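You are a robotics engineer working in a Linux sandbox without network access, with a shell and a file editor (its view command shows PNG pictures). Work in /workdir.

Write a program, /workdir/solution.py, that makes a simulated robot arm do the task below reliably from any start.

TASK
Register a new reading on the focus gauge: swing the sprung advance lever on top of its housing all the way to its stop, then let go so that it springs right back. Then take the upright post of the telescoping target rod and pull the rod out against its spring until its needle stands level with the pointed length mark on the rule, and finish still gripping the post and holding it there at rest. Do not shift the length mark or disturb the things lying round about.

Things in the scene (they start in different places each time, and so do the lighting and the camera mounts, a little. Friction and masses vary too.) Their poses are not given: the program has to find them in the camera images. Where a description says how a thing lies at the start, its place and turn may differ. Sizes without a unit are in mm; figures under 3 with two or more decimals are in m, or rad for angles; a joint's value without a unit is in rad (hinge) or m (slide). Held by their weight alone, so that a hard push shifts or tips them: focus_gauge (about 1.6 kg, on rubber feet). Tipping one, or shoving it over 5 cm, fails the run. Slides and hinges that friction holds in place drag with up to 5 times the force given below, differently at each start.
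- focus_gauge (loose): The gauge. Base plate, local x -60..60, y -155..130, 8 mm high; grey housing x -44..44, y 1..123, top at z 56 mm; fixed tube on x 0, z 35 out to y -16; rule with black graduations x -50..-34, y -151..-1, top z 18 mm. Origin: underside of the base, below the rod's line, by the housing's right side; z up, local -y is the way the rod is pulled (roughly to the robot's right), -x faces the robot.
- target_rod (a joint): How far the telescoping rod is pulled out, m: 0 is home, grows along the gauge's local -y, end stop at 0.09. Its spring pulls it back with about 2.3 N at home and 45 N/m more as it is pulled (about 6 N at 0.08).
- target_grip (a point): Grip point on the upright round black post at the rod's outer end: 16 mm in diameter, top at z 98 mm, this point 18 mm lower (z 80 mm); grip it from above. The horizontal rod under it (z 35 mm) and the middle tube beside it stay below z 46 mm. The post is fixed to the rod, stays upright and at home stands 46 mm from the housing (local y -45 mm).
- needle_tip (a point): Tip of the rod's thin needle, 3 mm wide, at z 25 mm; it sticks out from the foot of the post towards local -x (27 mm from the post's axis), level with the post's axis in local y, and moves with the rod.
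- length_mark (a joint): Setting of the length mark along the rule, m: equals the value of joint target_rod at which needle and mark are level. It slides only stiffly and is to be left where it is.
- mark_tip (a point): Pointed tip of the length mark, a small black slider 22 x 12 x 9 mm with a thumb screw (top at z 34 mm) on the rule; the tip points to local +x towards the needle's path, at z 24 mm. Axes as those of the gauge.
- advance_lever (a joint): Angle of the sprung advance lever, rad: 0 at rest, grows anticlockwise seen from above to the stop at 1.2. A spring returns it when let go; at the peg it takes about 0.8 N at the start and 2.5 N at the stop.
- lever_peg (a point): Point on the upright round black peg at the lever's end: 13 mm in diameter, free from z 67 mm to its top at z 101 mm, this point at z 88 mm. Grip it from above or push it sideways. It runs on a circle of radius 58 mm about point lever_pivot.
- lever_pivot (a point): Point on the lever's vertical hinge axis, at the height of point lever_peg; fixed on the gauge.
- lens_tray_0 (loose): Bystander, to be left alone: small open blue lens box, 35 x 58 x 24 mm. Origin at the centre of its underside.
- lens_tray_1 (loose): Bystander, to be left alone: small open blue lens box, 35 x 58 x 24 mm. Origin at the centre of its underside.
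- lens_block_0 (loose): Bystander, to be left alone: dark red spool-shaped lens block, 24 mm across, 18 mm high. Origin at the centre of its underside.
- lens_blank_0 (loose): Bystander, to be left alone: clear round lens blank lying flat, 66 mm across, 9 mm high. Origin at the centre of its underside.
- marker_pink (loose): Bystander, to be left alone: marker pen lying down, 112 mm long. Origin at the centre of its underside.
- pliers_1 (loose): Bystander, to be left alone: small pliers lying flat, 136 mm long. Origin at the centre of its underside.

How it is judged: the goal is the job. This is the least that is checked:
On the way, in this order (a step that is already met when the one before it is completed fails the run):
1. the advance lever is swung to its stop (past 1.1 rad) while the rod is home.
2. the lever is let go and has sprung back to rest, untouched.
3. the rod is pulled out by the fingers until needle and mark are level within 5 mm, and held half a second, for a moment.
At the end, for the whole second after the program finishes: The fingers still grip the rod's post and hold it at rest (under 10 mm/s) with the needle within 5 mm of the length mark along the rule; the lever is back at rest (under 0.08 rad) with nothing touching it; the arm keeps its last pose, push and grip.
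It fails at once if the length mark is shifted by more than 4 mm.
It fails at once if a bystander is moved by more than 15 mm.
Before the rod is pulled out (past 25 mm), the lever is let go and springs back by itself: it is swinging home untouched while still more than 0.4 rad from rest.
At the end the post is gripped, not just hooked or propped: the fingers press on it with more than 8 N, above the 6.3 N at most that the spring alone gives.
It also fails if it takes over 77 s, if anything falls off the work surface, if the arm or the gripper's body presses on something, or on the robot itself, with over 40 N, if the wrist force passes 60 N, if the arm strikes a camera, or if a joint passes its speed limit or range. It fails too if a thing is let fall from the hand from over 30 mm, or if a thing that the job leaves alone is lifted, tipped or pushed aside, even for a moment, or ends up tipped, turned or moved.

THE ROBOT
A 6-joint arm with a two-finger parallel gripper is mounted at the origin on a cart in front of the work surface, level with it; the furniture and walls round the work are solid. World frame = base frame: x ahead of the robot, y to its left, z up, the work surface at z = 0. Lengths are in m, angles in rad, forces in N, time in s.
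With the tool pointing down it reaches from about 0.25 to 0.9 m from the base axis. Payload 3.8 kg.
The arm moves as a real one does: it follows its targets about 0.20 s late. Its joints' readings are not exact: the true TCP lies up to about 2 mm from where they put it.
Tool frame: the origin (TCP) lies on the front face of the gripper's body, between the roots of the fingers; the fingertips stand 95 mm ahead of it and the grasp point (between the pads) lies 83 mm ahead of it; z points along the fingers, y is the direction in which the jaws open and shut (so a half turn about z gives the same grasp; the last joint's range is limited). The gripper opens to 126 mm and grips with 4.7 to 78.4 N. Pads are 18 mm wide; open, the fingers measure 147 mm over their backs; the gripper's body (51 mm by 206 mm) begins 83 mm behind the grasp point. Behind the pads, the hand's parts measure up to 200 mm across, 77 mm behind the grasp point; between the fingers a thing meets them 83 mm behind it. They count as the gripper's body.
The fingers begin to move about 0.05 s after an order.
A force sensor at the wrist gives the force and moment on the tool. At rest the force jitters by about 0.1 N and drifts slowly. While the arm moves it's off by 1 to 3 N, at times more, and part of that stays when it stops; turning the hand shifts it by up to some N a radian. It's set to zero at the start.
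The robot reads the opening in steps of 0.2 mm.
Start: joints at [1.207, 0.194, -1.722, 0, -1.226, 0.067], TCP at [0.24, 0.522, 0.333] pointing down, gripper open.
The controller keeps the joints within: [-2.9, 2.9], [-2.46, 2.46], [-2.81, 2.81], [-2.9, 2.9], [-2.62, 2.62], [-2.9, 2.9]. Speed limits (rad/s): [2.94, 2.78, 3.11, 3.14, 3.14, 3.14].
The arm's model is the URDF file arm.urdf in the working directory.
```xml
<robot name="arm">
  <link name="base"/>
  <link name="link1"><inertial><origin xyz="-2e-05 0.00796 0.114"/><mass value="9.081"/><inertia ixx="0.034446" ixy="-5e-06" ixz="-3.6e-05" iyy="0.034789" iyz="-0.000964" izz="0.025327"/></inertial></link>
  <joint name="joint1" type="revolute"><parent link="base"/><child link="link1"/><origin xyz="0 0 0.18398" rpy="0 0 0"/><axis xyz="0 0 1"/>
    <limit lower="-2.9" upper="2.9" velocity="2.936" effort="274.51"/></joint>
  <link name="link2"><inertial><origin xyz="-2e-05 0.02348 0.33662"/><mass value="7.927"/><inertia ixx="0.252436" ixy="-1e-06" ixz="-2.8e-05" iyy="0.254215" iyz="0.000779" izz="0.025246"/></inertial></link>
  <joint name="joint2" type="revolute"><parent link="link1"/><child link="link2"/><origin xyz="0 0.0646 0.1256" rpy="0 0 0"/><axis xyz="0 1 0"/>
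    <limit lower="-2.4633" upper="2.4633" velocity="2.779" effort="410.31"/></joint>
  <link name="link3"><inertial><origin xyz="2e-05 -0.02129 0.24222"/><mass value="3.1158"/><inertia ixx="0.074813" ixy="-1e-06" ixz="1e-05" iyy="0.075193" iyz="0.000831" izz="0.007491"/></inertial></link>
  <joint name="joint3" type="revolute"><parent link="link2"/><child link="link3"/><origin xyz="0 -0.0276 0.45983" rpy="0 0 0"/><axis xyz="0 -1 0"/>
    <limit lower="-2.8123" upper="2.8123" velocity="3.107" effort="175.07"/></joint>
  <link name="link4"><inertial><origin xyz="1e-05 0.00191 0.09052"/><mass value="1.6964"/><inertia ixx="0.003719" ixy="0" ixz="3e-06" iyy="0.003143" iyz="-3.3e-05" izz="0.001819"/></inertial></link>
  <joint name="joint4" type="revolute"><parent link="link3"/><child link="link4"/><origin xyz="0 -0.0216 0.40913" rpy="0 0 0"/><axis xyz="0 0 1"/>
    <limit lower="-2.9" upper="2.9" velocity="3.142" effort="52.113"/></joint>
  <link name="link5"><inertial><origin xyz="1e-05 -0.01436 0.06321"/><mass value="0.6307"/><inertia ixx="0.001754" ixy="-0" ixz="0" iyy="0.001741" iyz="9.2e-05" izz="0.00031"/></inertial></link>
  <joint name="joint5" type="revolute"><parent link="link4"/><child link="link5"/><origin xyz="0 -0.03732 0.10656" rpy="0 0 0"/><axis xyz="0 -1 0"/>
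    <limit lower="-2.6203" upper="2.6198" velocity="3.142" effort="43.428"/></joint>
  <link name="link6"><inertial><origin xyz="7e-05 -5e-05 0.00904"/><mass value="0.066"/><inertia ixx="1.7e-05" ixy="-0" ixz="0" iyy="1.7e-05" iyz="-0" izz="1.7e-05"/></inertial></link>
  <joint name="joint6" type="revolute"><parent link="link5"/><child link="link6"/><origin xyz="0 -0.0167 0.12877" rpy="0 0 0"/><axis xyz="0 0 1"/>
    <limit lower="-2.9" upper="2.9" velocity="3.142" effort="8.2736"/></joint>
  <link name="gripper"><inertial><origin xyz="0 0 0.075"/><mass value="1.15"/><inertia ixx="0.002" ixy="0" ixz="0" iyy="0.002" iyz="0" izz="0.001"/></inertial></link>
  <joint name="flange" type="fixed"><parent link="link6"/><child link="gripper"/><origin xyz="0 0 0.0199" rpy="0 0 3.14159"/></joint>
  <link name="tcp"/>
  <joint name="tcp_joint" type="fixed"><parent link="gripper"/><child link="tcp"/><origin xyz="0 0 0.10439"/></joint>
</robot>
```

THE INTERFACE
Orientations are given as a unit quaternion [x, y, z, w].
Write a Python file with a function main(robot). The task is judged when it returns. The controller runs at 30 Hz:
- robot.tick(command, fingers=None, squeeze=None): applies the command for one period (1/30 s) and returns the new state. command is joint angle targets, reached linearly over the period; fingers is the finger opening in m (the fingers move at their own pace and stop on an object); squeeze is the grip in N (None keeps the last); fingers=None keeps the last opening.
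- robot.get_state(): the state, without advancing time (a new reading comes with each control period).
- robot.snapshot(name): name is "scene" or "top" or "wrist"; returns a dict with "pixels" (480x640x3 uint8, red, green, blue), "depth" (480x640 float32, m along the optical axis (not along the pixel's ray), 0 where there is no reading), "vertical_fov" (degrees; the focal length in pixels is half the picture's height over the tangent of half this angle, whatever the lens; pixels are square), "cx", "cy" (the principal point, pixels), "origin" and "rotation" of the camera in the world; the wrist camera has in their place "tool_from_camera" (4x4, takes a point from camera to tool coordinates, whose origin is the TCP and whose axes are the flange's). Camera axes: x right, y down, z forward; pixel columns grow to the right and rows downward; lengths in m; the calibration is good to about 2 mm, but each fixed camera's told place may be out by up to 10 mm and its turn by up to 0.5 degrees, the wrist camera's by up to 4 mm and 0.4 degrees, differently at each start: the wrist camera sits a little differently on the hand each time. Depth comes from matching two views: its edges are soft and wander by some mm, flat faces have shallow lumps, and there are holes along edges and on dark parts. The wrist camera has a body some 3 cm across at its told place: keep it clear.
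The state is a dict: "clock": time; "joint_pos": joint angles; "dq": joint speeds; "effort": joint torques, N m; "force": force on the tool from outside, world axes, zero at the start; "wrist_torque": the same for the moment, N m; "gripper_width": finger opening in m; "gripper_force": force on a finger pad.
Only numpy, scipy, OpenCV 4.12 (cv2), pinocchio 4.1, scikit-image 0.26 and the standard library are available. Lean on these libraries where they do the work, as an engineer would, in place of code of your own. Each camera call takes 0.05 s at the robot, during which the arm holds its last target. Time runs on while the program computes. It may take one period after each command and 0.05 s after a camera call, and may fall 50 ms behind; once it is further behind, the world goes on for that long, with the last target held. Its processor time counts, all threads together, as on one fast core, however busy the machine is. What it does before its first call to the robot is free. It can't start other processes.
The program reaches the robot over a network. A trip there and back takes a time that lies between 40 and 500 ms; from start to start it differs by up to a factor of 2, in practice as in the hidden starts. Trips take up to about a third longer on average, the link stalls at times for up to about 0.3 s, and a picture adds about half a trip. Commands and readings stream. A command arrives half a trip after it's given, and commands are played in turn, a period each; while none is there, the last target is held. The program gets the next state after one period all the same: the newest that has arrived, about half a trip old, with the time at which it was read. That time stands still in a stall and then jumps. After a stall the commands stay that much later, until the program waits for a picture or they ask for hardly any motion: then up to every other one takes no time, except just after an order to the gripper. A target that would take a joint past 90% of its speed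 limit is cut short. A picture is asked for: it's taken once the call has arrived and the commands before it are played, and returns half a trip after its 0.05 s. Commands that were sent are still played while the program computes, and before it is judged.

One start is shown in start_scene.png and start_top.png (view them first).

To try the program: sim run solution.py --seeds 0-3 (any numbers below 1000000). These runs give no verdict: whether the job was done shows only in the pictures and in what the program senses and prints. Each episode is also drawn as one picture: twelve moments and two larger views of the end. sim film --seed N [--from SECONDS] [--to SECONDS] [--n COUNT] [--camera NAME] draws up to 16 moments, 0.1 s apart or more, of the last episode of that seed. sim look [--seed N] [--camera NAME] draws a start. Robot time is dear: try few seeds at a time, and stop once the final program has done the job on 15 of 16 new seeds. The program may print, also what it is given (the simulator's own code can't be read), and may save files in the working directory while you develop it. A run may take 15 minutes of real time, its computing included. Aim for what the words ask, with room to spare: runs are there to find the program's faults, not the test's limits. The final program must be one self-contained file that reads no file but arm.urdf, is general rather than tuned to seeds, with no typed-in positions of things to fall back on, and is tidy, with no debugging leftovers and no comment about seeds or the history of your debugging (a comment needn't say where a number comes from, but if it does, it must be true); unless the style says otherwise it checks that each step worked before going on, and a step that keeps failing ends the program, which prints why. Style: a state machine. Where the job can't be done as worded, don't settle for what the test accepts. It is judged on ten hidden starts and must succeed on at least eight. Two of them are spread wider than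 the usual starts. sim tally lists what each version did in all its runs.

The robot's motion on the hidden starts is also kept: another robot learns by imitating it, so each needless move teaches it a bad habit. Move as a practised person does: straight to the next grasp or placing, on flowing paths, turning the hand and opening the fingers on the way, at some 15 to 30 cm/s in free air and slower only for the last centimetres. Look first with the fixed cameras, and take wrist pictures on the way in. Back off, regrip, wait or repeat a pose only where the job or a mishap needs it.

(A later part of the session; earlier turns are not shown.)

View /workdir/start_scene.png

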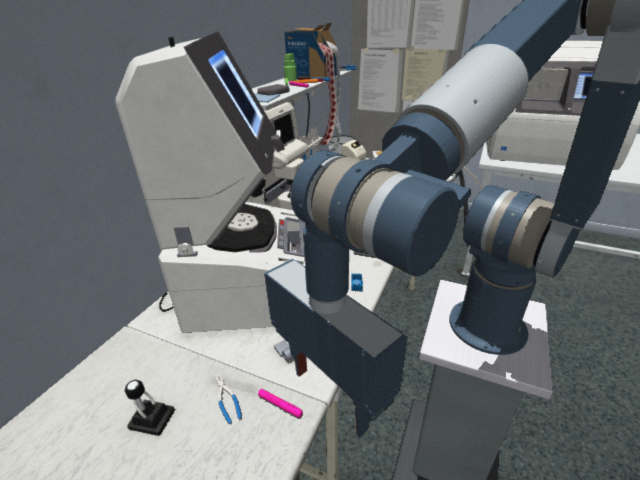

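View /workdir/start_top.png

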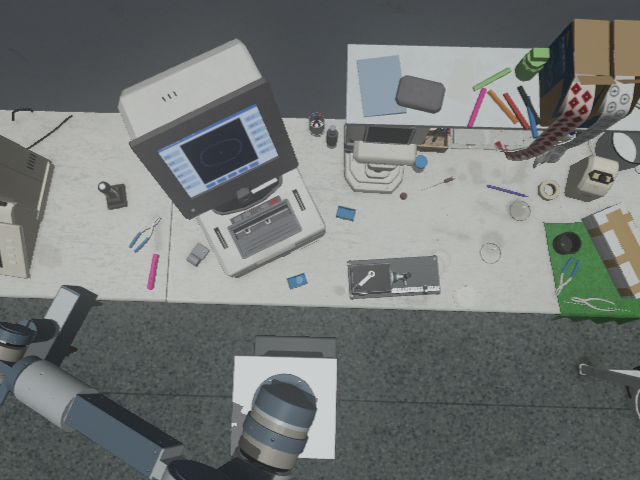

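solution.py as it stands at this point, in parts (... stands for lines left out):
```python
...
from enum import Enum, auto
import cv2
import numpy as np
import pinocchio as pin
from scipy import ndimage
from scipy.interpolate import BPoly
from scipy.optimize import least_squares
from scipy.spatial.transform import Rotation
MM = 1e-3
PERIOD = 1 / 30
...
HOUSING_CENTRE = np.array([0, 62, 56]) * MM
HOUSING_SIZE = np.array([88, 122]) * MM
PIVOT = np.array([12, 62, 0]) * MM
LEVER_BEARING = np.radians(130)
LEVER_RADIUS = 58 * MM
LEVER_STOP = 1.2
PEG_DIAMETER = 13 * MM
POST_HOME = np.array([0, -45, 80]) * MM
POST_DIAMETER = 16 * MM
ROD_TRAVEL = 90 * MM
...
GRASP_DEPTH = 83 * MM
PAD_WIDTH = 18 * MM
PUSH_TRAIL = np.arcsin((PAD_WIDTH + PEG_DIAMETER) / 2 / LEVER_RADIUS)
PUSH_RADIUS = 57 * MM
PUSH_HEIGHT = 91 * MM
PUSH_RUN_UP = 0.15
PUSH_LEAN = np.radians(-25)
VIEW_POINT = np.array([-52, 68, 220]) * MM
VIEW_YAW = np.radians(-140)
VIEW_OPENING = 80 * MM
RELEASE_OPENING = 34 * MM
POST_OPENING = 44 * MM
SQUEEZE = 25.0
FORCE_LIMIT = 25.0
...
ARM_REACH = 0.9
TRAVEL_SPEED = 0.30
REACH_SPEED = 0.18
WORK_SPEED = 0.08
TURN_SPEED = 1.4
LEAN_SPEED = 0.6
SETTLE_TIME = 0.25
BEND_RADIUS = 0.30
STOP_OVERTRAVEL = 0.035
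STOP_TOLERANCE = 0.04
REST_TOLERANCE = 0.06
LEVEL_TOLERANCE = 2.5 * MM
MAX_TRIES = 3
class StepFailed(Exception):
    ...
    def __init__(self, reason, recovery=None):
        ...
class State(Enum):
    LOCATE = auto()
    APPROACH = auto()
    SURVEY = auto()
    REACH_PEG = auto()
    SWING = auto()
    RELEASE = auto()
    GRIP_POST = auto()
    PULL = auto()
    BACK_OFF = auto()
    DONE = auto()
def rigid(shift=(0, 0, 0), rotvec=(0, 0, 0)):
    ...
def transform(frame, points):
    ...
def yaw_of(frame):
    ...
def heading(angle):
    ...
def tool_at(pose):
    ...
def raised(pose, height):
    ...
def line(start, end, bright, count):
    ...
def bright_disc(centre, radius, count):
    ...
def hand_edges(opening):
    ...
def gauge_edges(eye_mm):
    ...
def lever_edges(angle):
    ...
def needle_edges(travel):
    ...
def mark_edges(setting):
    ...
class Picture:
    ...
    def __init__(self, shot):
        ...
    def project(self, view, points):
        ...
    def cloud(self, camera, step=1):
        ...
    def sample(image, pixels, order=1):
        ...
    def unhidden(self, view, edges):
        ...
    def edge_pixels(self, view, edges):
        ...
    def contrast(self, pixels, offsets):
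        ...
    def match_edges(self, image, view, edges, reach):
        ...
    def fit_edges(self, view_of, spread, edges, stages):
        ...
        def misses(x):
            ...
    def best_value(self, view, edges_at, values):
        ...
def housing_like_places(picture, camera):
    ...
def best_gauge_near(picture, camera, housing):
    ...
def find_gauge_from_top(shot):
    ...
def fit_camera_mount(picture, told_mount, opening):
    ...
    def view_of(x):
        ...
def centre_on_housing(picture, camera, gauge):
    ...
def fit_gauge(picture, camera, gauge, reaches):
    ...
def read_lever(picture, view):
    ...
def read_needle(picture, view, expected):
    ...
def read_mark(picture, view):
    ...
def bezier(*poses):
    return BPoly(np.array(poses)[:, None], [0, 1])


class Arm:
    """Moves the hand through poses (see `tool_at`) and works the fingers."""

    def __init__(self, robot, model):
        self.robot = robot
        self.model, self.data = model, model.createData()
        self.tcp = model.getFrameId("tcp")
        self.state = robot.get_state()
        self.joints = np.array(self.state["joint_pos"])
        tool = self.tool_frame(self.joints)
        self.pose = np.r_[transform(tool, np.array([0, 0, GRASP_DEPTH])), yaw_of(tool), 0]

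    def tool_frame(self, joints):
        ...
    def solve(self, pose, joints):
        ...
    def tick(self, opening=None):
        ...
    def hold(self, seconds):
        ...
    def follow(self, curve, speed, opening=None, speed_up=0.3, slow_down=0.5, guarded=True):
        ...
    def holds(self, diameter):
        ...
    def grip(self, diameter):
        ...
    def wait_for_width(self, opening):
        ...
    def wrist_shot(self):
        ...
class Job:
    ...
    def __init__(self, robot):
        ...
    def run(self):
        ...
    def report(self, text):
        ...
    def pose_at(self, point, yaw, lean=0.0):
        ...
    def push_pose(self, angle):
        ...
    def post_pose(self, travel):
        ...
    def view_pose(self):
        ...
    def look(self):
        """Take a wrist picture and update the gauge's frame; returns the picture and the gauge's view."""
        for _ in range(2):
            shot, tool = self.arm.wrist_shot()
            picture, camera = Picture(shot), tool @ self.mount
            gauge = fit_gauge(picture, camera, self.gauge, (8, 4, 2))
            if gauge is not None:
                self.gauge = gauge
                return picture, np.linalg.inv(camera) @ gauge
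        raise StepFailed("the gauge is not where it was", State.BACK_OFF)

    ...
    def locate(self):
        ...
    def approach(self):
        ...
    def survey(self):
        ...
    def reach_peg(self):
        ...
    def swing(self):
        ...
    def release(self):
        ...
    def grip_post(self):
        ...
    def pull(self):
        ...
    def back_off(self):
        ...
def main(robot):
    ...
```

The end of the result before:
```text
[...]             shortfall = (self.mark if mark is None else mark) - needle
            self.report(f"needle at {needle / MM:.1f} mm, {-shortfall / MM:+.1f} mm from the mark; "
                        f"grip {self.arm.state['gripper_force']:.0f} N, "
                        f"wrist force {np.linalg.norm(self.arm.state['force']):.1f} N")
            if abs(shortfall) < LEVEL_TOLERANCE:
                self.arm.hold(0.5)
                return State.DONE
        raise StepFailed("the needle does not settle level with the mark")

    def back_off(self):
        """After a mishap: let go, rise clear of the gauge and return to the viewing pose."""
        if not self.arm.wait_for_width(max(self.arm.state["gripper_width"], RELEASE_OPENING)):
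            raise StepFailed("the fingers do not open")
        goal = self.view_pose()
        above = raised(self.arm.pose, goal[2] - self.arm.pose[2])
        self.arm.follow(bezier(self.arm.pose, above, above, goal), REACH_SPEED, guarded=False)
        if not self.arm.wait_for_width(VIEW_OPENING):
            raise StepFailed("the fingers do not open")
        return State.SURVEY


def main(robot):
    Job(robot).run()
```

```bash
cd /workdir; sed -i 's/self.gauge, (8, 4, 2))/self.gauge, (14, 8, 4, 2))/; s/^    def __init__(self, robot, model):/    def __init__(self, robot, model):/' solution.py; sim run solution.py --seeds 287; sim run solution.py --seeds 1000-1007
```

```text
seed 287: ran (14.6 s, 0.08 s of it while the program computed)
  peaks (forces smoothed over 0.04 s; joint_speed as a share of its limit): {'wrist_N': 9.64, 'joint_speed': 0.33}
  printed:
      4.6 s  gauge at (0.473, -0.216), turned 17 deg; mark at 66.3 mm
      8.8 s  lever at 1.20 rad, wrist force 6.6 N
      9.4 s  lever back at -0.02 rad
     12.7 s  needle at 65.3 mm, +0.7 mm from the mark; grip 25 N, wrist force 10.2 N
     13.2 s  done
seed 287 drawn, picture: /workdir/pics/film_17_287.png
1 run
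seed 1000: ran (14.86 s, 0.11 s of it while the program computed)
  peaks (forces smoothed over 0.04 s; joint_speed as a share of its limit): {'wrist_N': 9.27, 'joint_speed': 0.33}
  printed:
      5.0 s  gauge at (0.436, -0.385), turned 3 deg; mark at 56.2 mm
      9.2 s  lever at 1.20 rad, wrist force 7.3 N
      9.8 s  lever back at -0.01 rad
     13.0 s  needle at 57.0 mm, +1.0 mm from the mark; grip 25 N, wrist force 8.6 N
     13.5 s  done
seed 1001: ran (14.5 s, 0.05 s of it while the program computed)
  peaks (forces smoothed over 0.04 s; joint_speed as a share of its limit): {'wrist_N': 10.11, 'joint_speed': 0.34}
  printed:
      4.8 s  gauge at (0.468, -0.269), turned 21 deg; mark at 37.9 mm
      9.0 s  lever at 1.20 rad, wrist force 9.8 N
      9.7 s  lever back at -0.01 rad
     12.6 s  needle at 38.4 mm, +0.8 mm from the mark; grip 25 N, wrist force 8.7 N
     13.1 s  done
seed 1002: ran (15.09 s, 0.14 s of it while the program computed)
  peaks (forces smoothed over 0.04 s; joint_speed as a share of its limit): {'wrist_N': 8.46, 'joint_speed': 0.32}
  printed:
      5.1 s  gauge at (0.514, -0.329), turned 8 deg; mark at 48.3 mm
      9.3 s  lever at 1.20 rad, wrist force 6.0 N
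     10.1 s  lever back at -0.01 rad
     13.2 s  needle at 49.0 mm, +0.9 mm from the mark; grip 25 N, wrist force 8.3 N
     13.7 s  done
seed 1003: ran (14.99 s, 0.07 s of it while the program computed)
  peaks (forces smoothed over 0.04 s; joint_speed as a share of its limit): {'wrist_N': 10.47, 'joint_speed': 0.34}
  printed:
      4.9 s  gauge at (0.484, -0.378), turned 16 deg; mark at 65.4 mm
      9.1 s  lever at 1.20 rad, wrist force 5.8 N
      9.8 s  lever back at -0.01 rad
     13.1 s  needle at 65.9 mm, +0.4 mm from the mark; grip 25 N, wrist force 10.2 N
     13.6 s  done
seed 1004: ran (15.1 s, 0.07 s of it while the program computed)
  peaks (forces smoothed over 0.04 s; joint_speed as a share of its limit): {'wrist_N': 10.05, 'joint_speed': 0.34}
  printed:
      4.9 s  gauge at (0.409, -0.332), turned 8 deg; mark at 59.7 mm
      9.2 s  lever at 1.20 rad, wrist force 5.6 N
      9.9 s  lever back at -0.01 rad
     13.2 s  needle at 60.5 mm, +0.8 mm from the mark; grip 25 N, wrist force 9.8 N
     13.7 s  done
seed 1005: ran (15.25 s, 0.12 s of it while the program computed)
  peaks (forces smoothed over 0.04 s; joint_speed as a share of its limit): {'wrist_N': 10.61, 'joint_speed': 0.34}
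  printed:
      4.9 s  gauge at (0.436, -0.315), turned 15 deg; mark at 68.3 mm
      9.2 s  lever at 1.20 rad, wrist force 8.2 N
      9.9 s  lever back at -0.01 rad
     13.3 s  needle at 69.0 mm, +0.3 mm from the mark; grip 25 N, wrist force 10.6 N
     13.8 s  done
seed 1006: ran (15.26 s, 0.21 s of it while the program computed)
  peaks (forces smoothed over 0.04 s; joint_speed as a share of its limit): {'wrist_N': 10.15, 'joint_speed': 0.33}
  printed:
      5.1 s  gauge at (0.412, -0.349), turned 4 deg; mark at 67.1 mm
      9.3 s  lever at 1.20 rad, wrist force 9.2 N
     10.1 s  lever back at -0.02 rad
     13.3 s  needle at 68.1 mm, +1.2 mm from the mark; grip 25 N, wrist force 10.6 N
     13.8 s  done
seed 1007: ran (15.24 s, 0.19 s of it while the program computed)
  peaks (forces smoothed over 0.04 s; joint_speed as a share of its limit): {'wrist_N': 8.62, 'joint_speed': 0.31}
  printed:
      5.0 s  gauge at (0.479, -0.292), turned 2 deg; mark at 58.4 mm
      9.2 s  lever at 1.20 rad, wrist force 7.2 N
     10.0 s  lever back at -0.01 rad
     13.3 s  needle at 59.1 mm, +0.9 mm from the mark; grip 25 N, wrist force 9.1 N
     13.8 s  done
seed 1000 drawn, picture: /workdir/pics/film_25_1000.png
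seed 1001 drawn, picture: /workdir/pics/film_25_1001.png
seed 1002 drawn, picture: /workdir/pics/film_25_1002.png
seed 1003 drawn, picture: /workdir/pics/film_25_1003.png
seed 1004 drawn, picture: /workdir/pics/film_25_1004.png
seed 1005 drawn, picture: /workdir/pics/film_25_1005.png
seed 1006 drawn, picture: /workdir/pics/film_25_1006.png
seed 1007 drawn, picture: /workdir/pics/film_25_1007.png
8 run
```

View /workdir/pics/film_25_1005.png

```bash
cd /workdir; sim run solution.py --seeds 1008-1015 | grep -v drawn; sim tally solution.py | tail -30; python3 - <<'E'
import cv2,glob,numpy as np
I=[cv2.imread(glob.glob(f'pics/film_*_{s}.png')[0]) for s in range(1000,1016)]
A=[cv2.resize(i[675+170:675+370,230:460],None,fx=2,fy=2) for i in I]
cv2.imwrite('/tmp/c.png',np.vstack([np.hstack(A[k:k+4]) for k in range(0,16,4)]))
A=[cv2.resize(i[675+130:675+310,860:1100],None,fx=2,fy=2) for i in I]
cv2.imwrite('/tmp/d.png',np.vstack([np.hstack(A[k:k+4]) for k in range(0,16,4)]))
E
```

View /tmp/c.png

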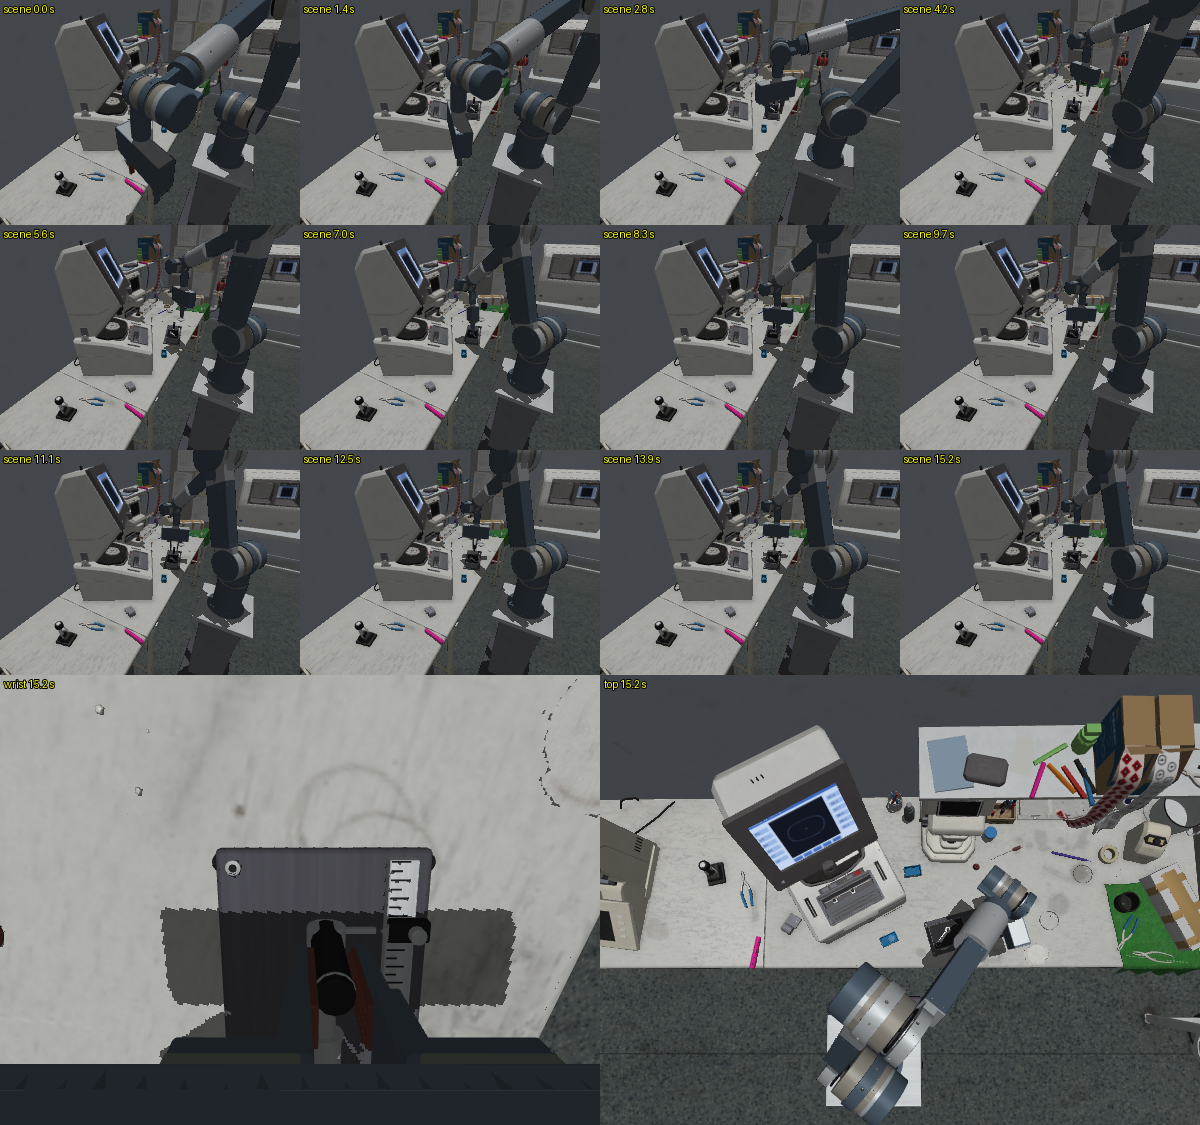

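```text
seed 1008: ran (15.42 s, 0.11 s of it while the program computed)
  peaks (forces smoothed over 0.04 s; joint_speed as a share of its limit): {'wrist_N': 11.08, 'joint_speed': 0.36}
  printed:
      5.0 s  gauge at (0.484, -0.339), turned 25 deg; mark at 74.8 mm
      9.2 s  lever at 1.17 rad, wrist force 4.2 N
     10.0 s  lever back at -0.02 rad
     13.5 s  needle at 75.3 mm, +0.7 mm from the mark; grip 25 N, wrist force 10.5 N
     14.0 s  done
seed 1009: ran (15.09 s, 0.14 s of it while the program computed)
  peaks (forces smoothed over 0.04 s; joint_speed as a share of its limit): {'wrist_N': 9.29, 'joint_speed': 0.3}
  printed:
      5.0 s  gauge at (0.560, -0.287), turned 5 deg; mark at 68.0 mm
      9.2 s  lever at 1.20 rad, wrist force 6.1 N
      9.9 s  lever back at -0.01 rad
     13.2 s  needle at 68.7 mm, +0.7 mm from the mark; grip 25 N, wrist force 9.0 N
     13.7 s  done
seed 1010: ran (14.72 s, 0.1 s of it while the program computed)
  peaks (forces smoothed over 0.04 s; joint_speed as a share of its limit): {'wrist_N': 10.87, 'joint_speed': 0.34}
  printed:
      4.6 s  gauge at (0.496, -0.247), turned 25 deg; mark at 69.2 mm
      8.8 s  lever at 1.20 rad, wrist force 7.3 N
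      9.5 s  lever back at -0.01 rad
     12.8 s  needle at 69.7 mm, +0.9 mm from the mark; grip 25 N, wrist force 11.0 N
     13.3 s  done
seed 1011: ran (14.92 s, 0.12 s of it while the program computed)
  peaks (forces smoothed over 0.04 s; joint_speed as a share of its limit): {'wrist_N': 7.3, 'joint_speed': 0.29}
  printed:
      5.0 s  gauge at (0.563, -0.293), turned -1 deg; mark at 39.2 mm
      9.3 s  lever at 1.20 rad, wrist force 5.1 N
     10.0 s  lever back at -0.01 rad
     13.0 s  needle at 39.7 mm, +1.1 mm from the mark; grip 25 N, wrist force 7.1 N
     13.5 s  done
seed 1012: ran (14.77 s, 0.13 s of it while the program computed)
  peaks (forces smoothed over 0.04 s; joint_speed as a share of its limit): {'wrist_N': 9.34, 'joint_speed': 0.34}
  printed:
      4.7 s  gauge at (0.471, -0.216), turned 22 deg; mark at 53.9 mm
      8.9 s  lever at 1.20 rad, wrist force 8.1 N
      9.7 s  lever back at -0.02 rad
     12.8 s  needle at 54.6 mm, -0.3 mm from the mark; grip 25 N, wrist force 9.2 N
     13.3 s  done
seed 1013: ran (15.46 s, 0.14 s of it while the program computed)
  peaks (forces smoothed over 0.04 s; joint_speed as a share of its limit): {'wrist_N': 10.64, 'joint_speed': 0.34}
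  printed:
      5.2 s  gauge at (0.451, -0.397), turned 10 deg; mark at 63.8 mm
      9.4 s  lever at 1.20 rad, wrist force 6.6 N
     10.2 s  lever back at -0.02 rad
     13.5 s  needle at 64.5 mm, +0.9 mm from the mark; grip 25 N, wrist force 10.4 N
     14.0 s  done
seed 1014: ran (14.56 s, 0.06 s of it while the program computed)
  peaks (forces smoothed over 0.04 s; joint_speed as a share of its limit): {'wrist_N': 9.65, 'joint_speed': 0.34}
  printed:
      4.7 s  gauge at (0.523, -0.288), turned 25 deg; mark at 55.8 mm
      8.8 s  lever at 1.20 rad, wrist force 6.6 N
      9.5 s  lever back at -0.01 rad
     12.7 s  needle at 56.6 mm, +1.0 mm from the mark; grip 25 N, wrist force 9.5 N
     13.2 s  done
seed 1015: ran (14.64 s, 0.12 s of it while the program computed)
  peaks (forces smoothed over 0.04 s; joint_speed as a share of its limit): {'wrist_N': 8.55, 'joint_speed': 0.3}
  printed:
      5.0 s  gauge at (0.512, -0.344), turned -1 deg; mark at 36.1 mm
      9.2 s  lever at 1.20 rad, wrist force 8.3 N
      9.9 s  lever back at -0.01 rad
     12.8 s  needle at 36.4 mm, +0.3 mm from the mark; grip 25 N, wrist force 7.5 N
     13.2 s  done
8 run
version 1, dev/probe.py: 2 runs, on seeds 0-1; peak wrist force 0 N, highest fall 0 mm, largest shift of a thing to be left alone 0 mm
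version 2, dev/probe2.py: 2 runs, on seeds 1-2; peak wrist force 1 N, highest fall 0 mm, largest shift of a thing to be left alone 0 mm
version 3, dev/logged.py: 2 runs, on seeds 3-4; peak wrist force 21 N, highest fall 0 mm, largest shift of a thing to be left alone 1 mm
version 4, dev/logged.py: 2 runs, on seeds 5-6; peak wrist force 10 N, highest fall 0 mm, largest shift of a thing to be left alone 1 mm
version 5, dev/logged.py: 4 runs, on seeds 125,139,162,170; peak wrist force 10 N, highest fall 0 mm, largest shift of a thing to be left alone 2 mm
version 6, dev/logged.py: 3 runs, on seeds 141,264,287; peak wrist force 9 N, highest fall 0 mm, largest shift of a thing to be left alone 2 mm
version 7, dev/faults.py: 1 runs, on seeds 173; peak wrist force 10 N, highest fall 0 mm, largest shift of a thing to be left alone 1 mm
version 8, solution.py as it stands: 17 runs, on seeds 287,1000-1015; peak wrist force 11 N, highest fall 0 mm, largest shift of a thing to be left alone 2 mm
```

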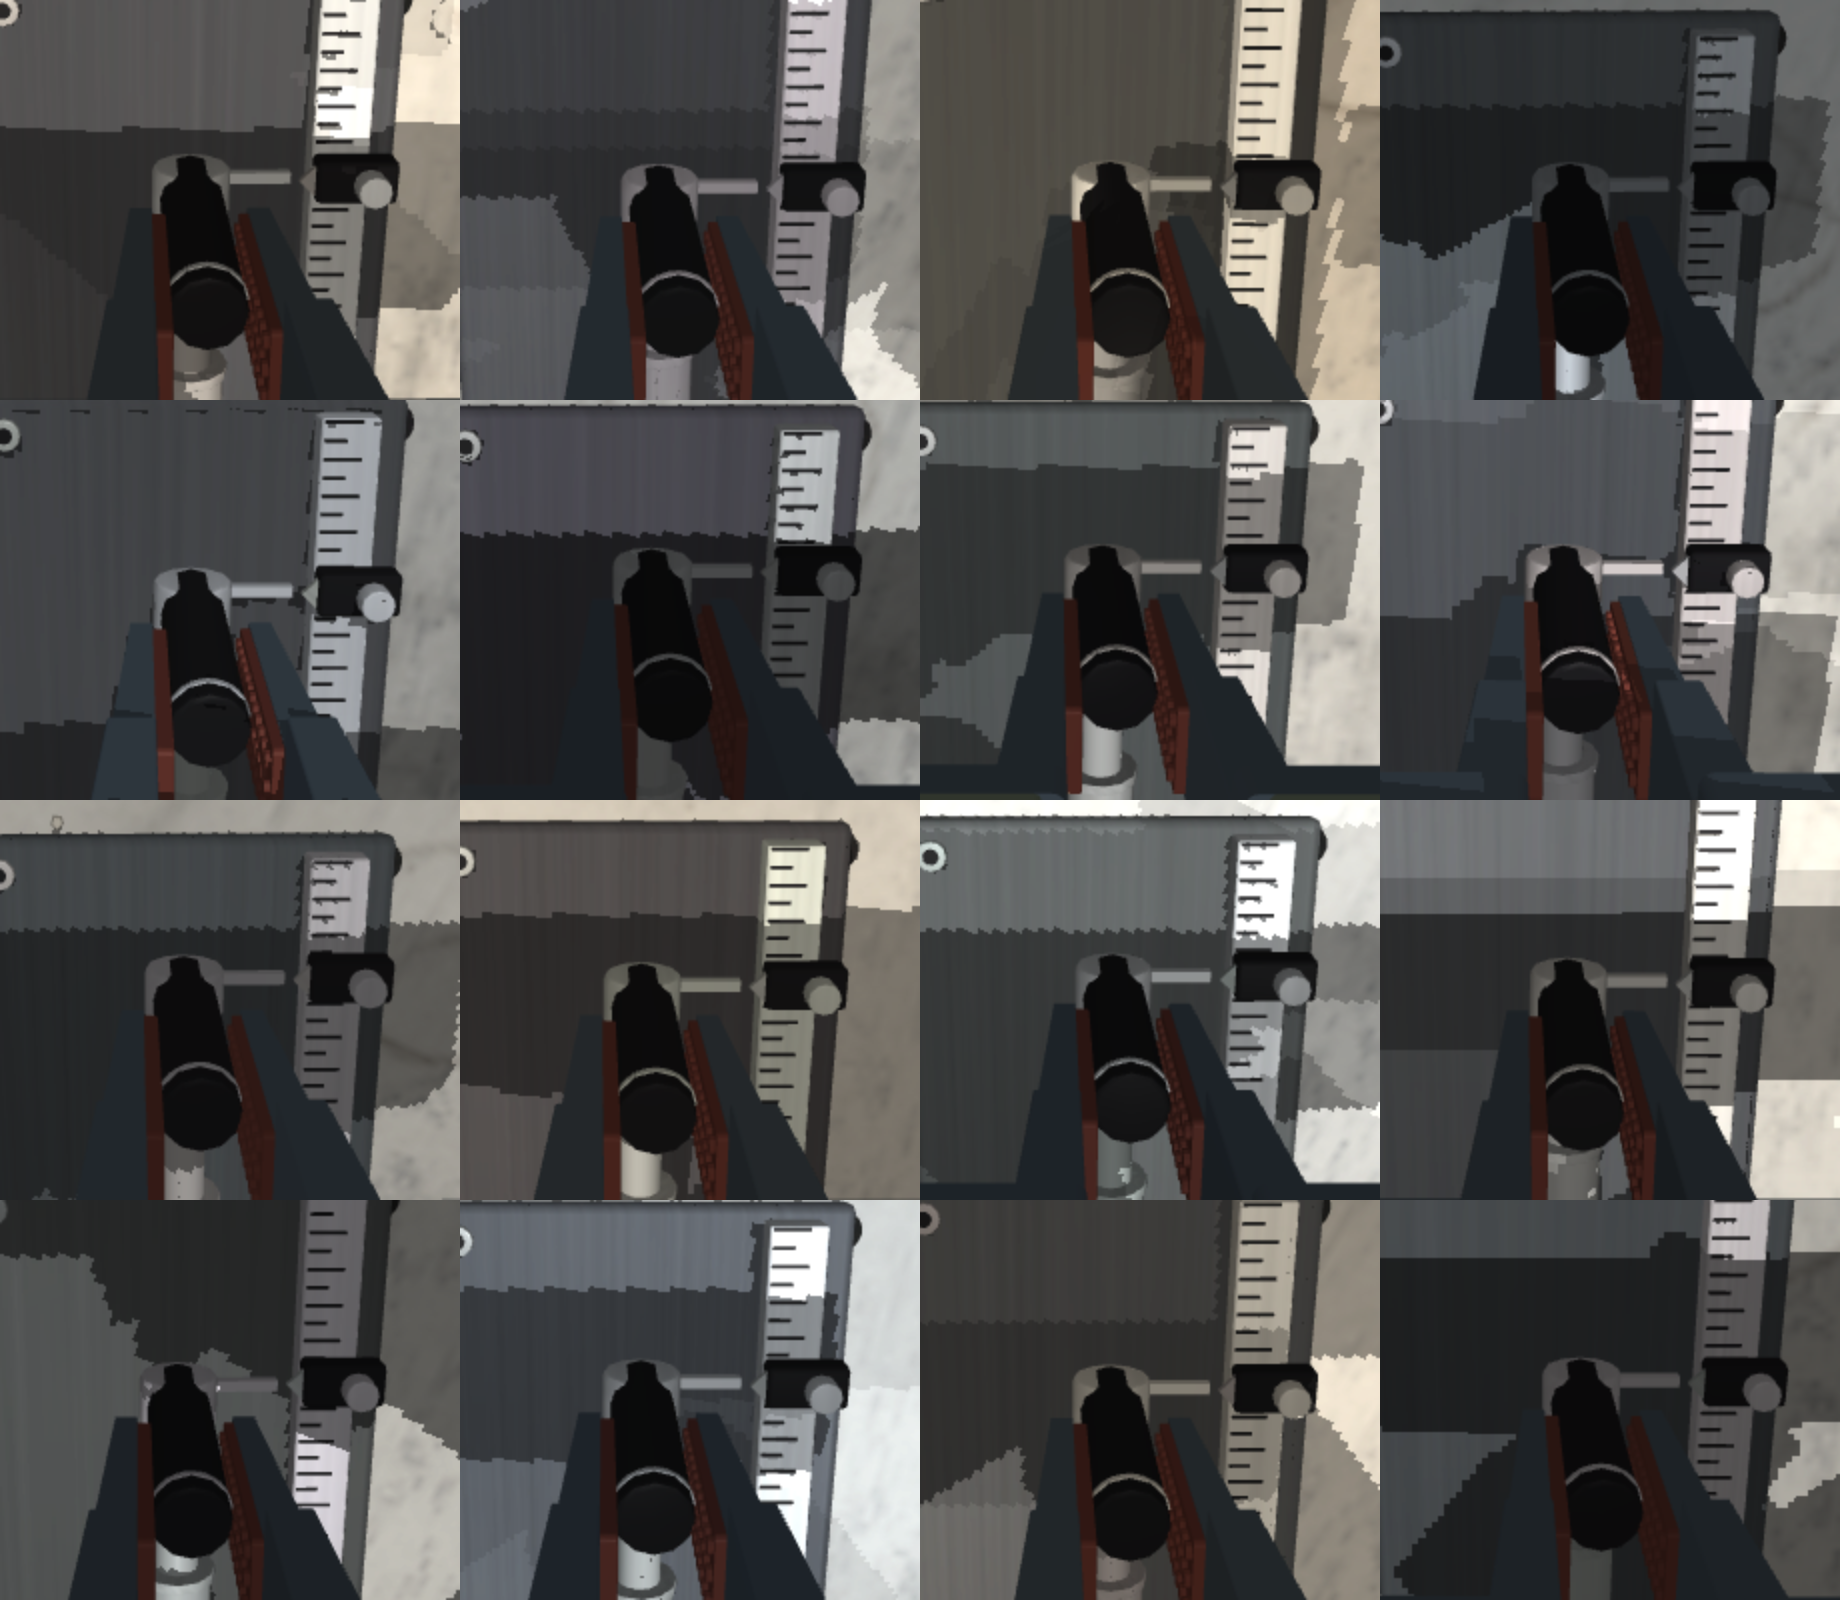

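```bash
cd /workdir; for s in 287 $(seq 1000 1015); do a=$(sim film --seed $s --from 0 --to 14.4 --n 2 --camera top | awk '{print $2}'); cp $a /tmp/se_$s.png; done; python3 - <<'E'
import cv2,numpy as np
for s in [287]+list(range(1000,1016)):
    i=cv2.imread(f'/tmp/se_{s}.png');h=i.shape[0];w=int(round(h*4/3));A,B=i[:,:w].astype(float),i[:,w:2*w].astype(float);o=[];k=640/w*3.1
    for name,f in (('pink',lambda I:I[...,2]-I[...,1]-60),('blue',lambda I:I[...,0]-I[...,2]-40),('red',lambda I:np.minimum(I[...,2]-I[...,1]-20,40))):
        a,b=np.clip(f(A),0,None),np.clip(f(B),0,None);m=cv2.dilate((a>0).astype('u1'),np.ones((5,5)));m[:int(h*.36)]=0;m[int(h*.65):]=0;m[:,int(w*.78):]=0;m[:,:int(w*.15)]=0
        n,L=cv2.connectedComponents(m);Y,X=np.mgrid[:h,:w]
        for j in range(1,n):
            wa,wb=a*(L==j),b*(L==j)
            if wb.sum()>.8*wa.sum():o.append('%s %.1f'%(name,k*np.hypot((wa*X).sum()/wa.sum()-(wb*X).sum()/wb.sum(),(wa*Y).sum()/wa.sum()-(wb*Y).sum()/wb.sum())))
    print(s,i.shape[:2],o)
E
```

```text
287 (450, 1200) ['pink 0.0', 'pink 0.0', 'blue 0.0', 'blue 0.0', 'blue 7.6', 'blue 2.2', 'red 0.0', 'red 0.0', 'red 0.0']
1000 (450, 1200) ['pink 0.0', 'pink 0.0', 'pink 0.2', 'blue 0.0', 'blue 0.0', 'blue 0.0', 'blue 0.0', 'blue 0.0', 'red 0.0', 'red 0.0', 'red 0.0', 'red 0.0', 'red 0.0', 'red 0.0']
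1001 (450, 1200) ['pink 0.0', 'pink 0.0', 'blue 0.0', 'blue 0.0', 'blue 0.0', 'blue 0.0', 'blue 0.3', 'red 0.0', 'red 0.0', 'red 0.0']
1002 (450, 1200) ['pink 0.0', 'pink 0.0', 'pink 1.9', 'blue 0.0', 'blue 0.0', 'blue 0.9', 'blue 0.0', 'blue 0.0', 'red 0.0', 'red 0.0', 'red 0.0', 'red 0.0', 'red 0.0', 'red 0.0', 'red 0.0', 'red 0.0', 'red 0.0', 'red 0.0']
1003 (450, 1200) ['pink 0.0', 'pink 0.0', 'blue 0.0', 'blue 0.0', 'blue 0.0', 'blue 0.0', 'red 0.4', 'red 0.0', 'red 0.0']
1004 (450, 1200) ['pink 0.0', 'pink 0.0', 'blue 0.0', 'blue 0.0', 'blue 0.0', 'blue 0.0', 'blue 0.0', 'blue 1.5', 'red 0.0', 'red 0.0', 'red 0.0', 'red 0.0']
1005 (450, 1200) ['pink 0.0', 'pink 0.0', 'blue 0.0', 'blue 0.0', 'blue 0.0', 'blue 0.0', 'blue 0.0', 'blue 0.0', 'red 0.0', 'red 0.0', 'red 0.0', 'red 0.0']
1006 (450, 1200) ['pink 0.0', 'pink 0.0', 'blue 0.0', 'blue 0.0', 'blue 0.0', 'blue 0.0', 'red 0.0', 'red 0.0', 'red 0.0', 'red 0.0']
1007 (450, 1200) ['pink 0.0', 'pink 0.0', 'pink 0.0', 'blue 0.0', 'blue 0.0', 'blue 0.0', 'blue 0.0', 'blue 3.3', 'red 0.0', 'red 0.0', 'red 0.0', 'red 0.0']
1008 (450, 1200) ['pink 0.0', 'pink 0.0', 'blue 0.0', 'blue 0.0', 'blue 0.0', 'blue 0.0', 'blue 0.0', 'red 1.5', 'red 0.0', 'red 0.0']
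1009 (450, 1200) ['pink 0.0', 'pink 0.0', 'blue 0.0', 'blue 0.0', 'blue 0.0', 'blue 0.0', 'blue 0.0', 'red 0.1', 'red 0.0', 'red 0.0', 'red 0.0']
1010 (450, 1200) ['pink 0.0', 'pink 0.0', 'blue 0.0', 'blue 0.0', 'blue 0.0', 'blue 0.0', 'blue 0.0', 'red 0.0', 'red 0.0', 'red 0.0']
1011 (450, 1200) ['pink 0.0', 'pink 0.0', 'pink 0.0', 'blue 0.0', 'blue 0.0', 'blue 0.0', 'blue 0.0', 'blue 0.0', 'red 0.0', 'red 0.0', 'red 0.0']
1012 (450, 1200) ['pink 0.0', 'pink 15.7', 'blue 0.0', 'blue 0.0', 'blue 0.0', 'blue 0.0', 'blue 0.0', 'blue 0.0', 'red 0.0', 'red 0.0', 'red 0.7']
1013 (450, 1200) ['pink 0.0', 'pink 4.7', 'blue 0.0', 'blue 0.0', 'blue 0.0', 'blue 0.0', 'blue 0.0', 'red 0.0', 'red 0.0', 'red 0.0', 'red 0.5']
1014 (450, 1200) ['pink 0.0', 'pink 1.0', 'blue 0.0', 'blue 0.0', 'blue 0.0', 'blue 0.3', 'blue 0.0', 'blue 0.0', 'red 0.0', 'red 0.0', 'red 0.0', 'red 0.1']
1015 (450, 1200) ['pink 0.0', 'pink 0.0', 'blue 0.0', 'blue 0.0', 'blue 0.0', 'blue 0.0', 'blue 0.0', 'blue 0.0', 'red 0.0', 'red 0.0', 'red 0.0']
```

```bash
cd /workdir; python3 - <<'E'
import cv2,numpy as np
R=[]
for s in (287,1012,1013,1007):
    i=cv2.imread(f'/tmp/se_{s}.png');A,B=i[150:300,90:480],i[150:300,690:1080];R.append(np.hstack([A,B,np.clip(cv2.absdiff(A,B)*4.,0,255).astype('u1')]))
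cv2.imwrite('/tmp/c.png',cv2.resize(np.vstack(R),None,fx=1.8,fy=1.8))
E
```

View /tmp/c.png

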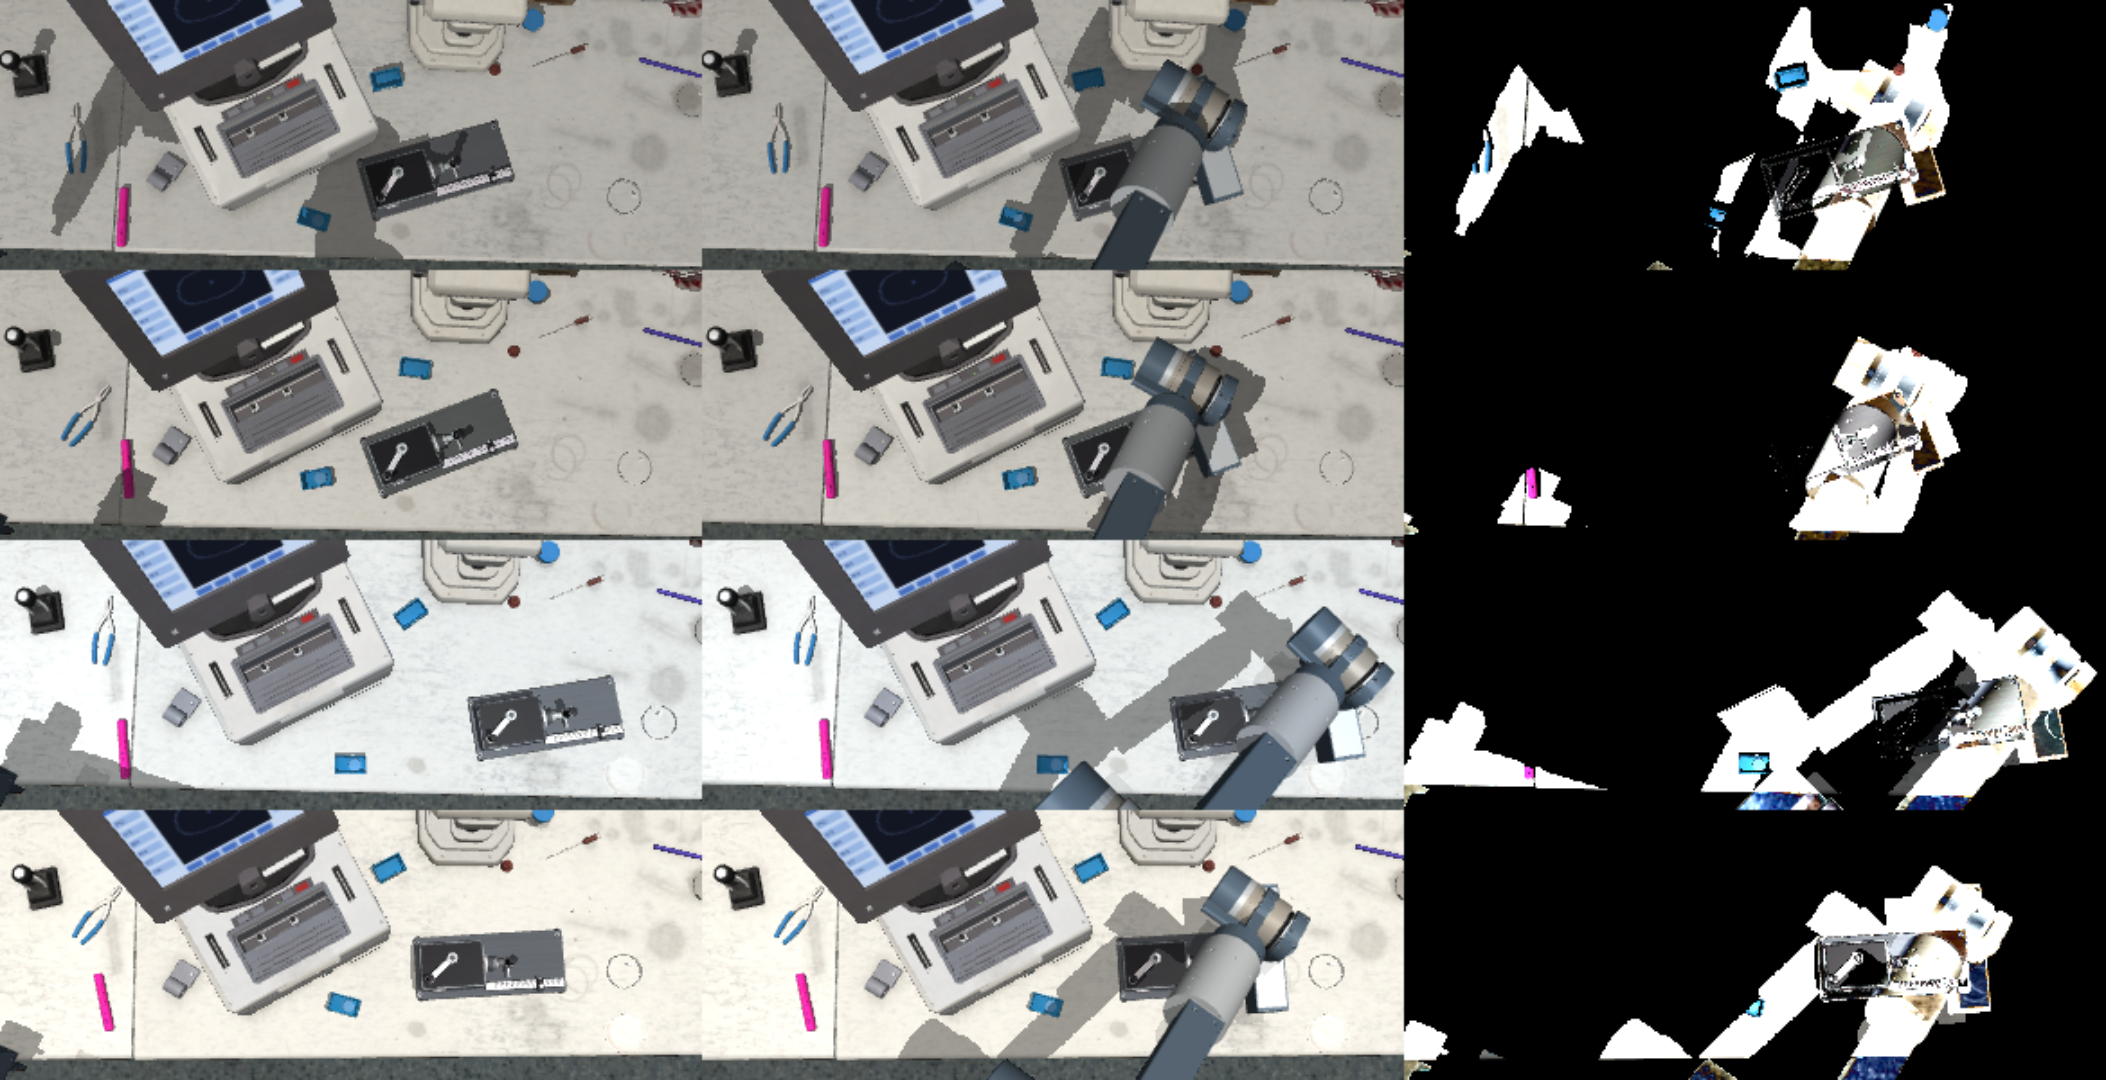

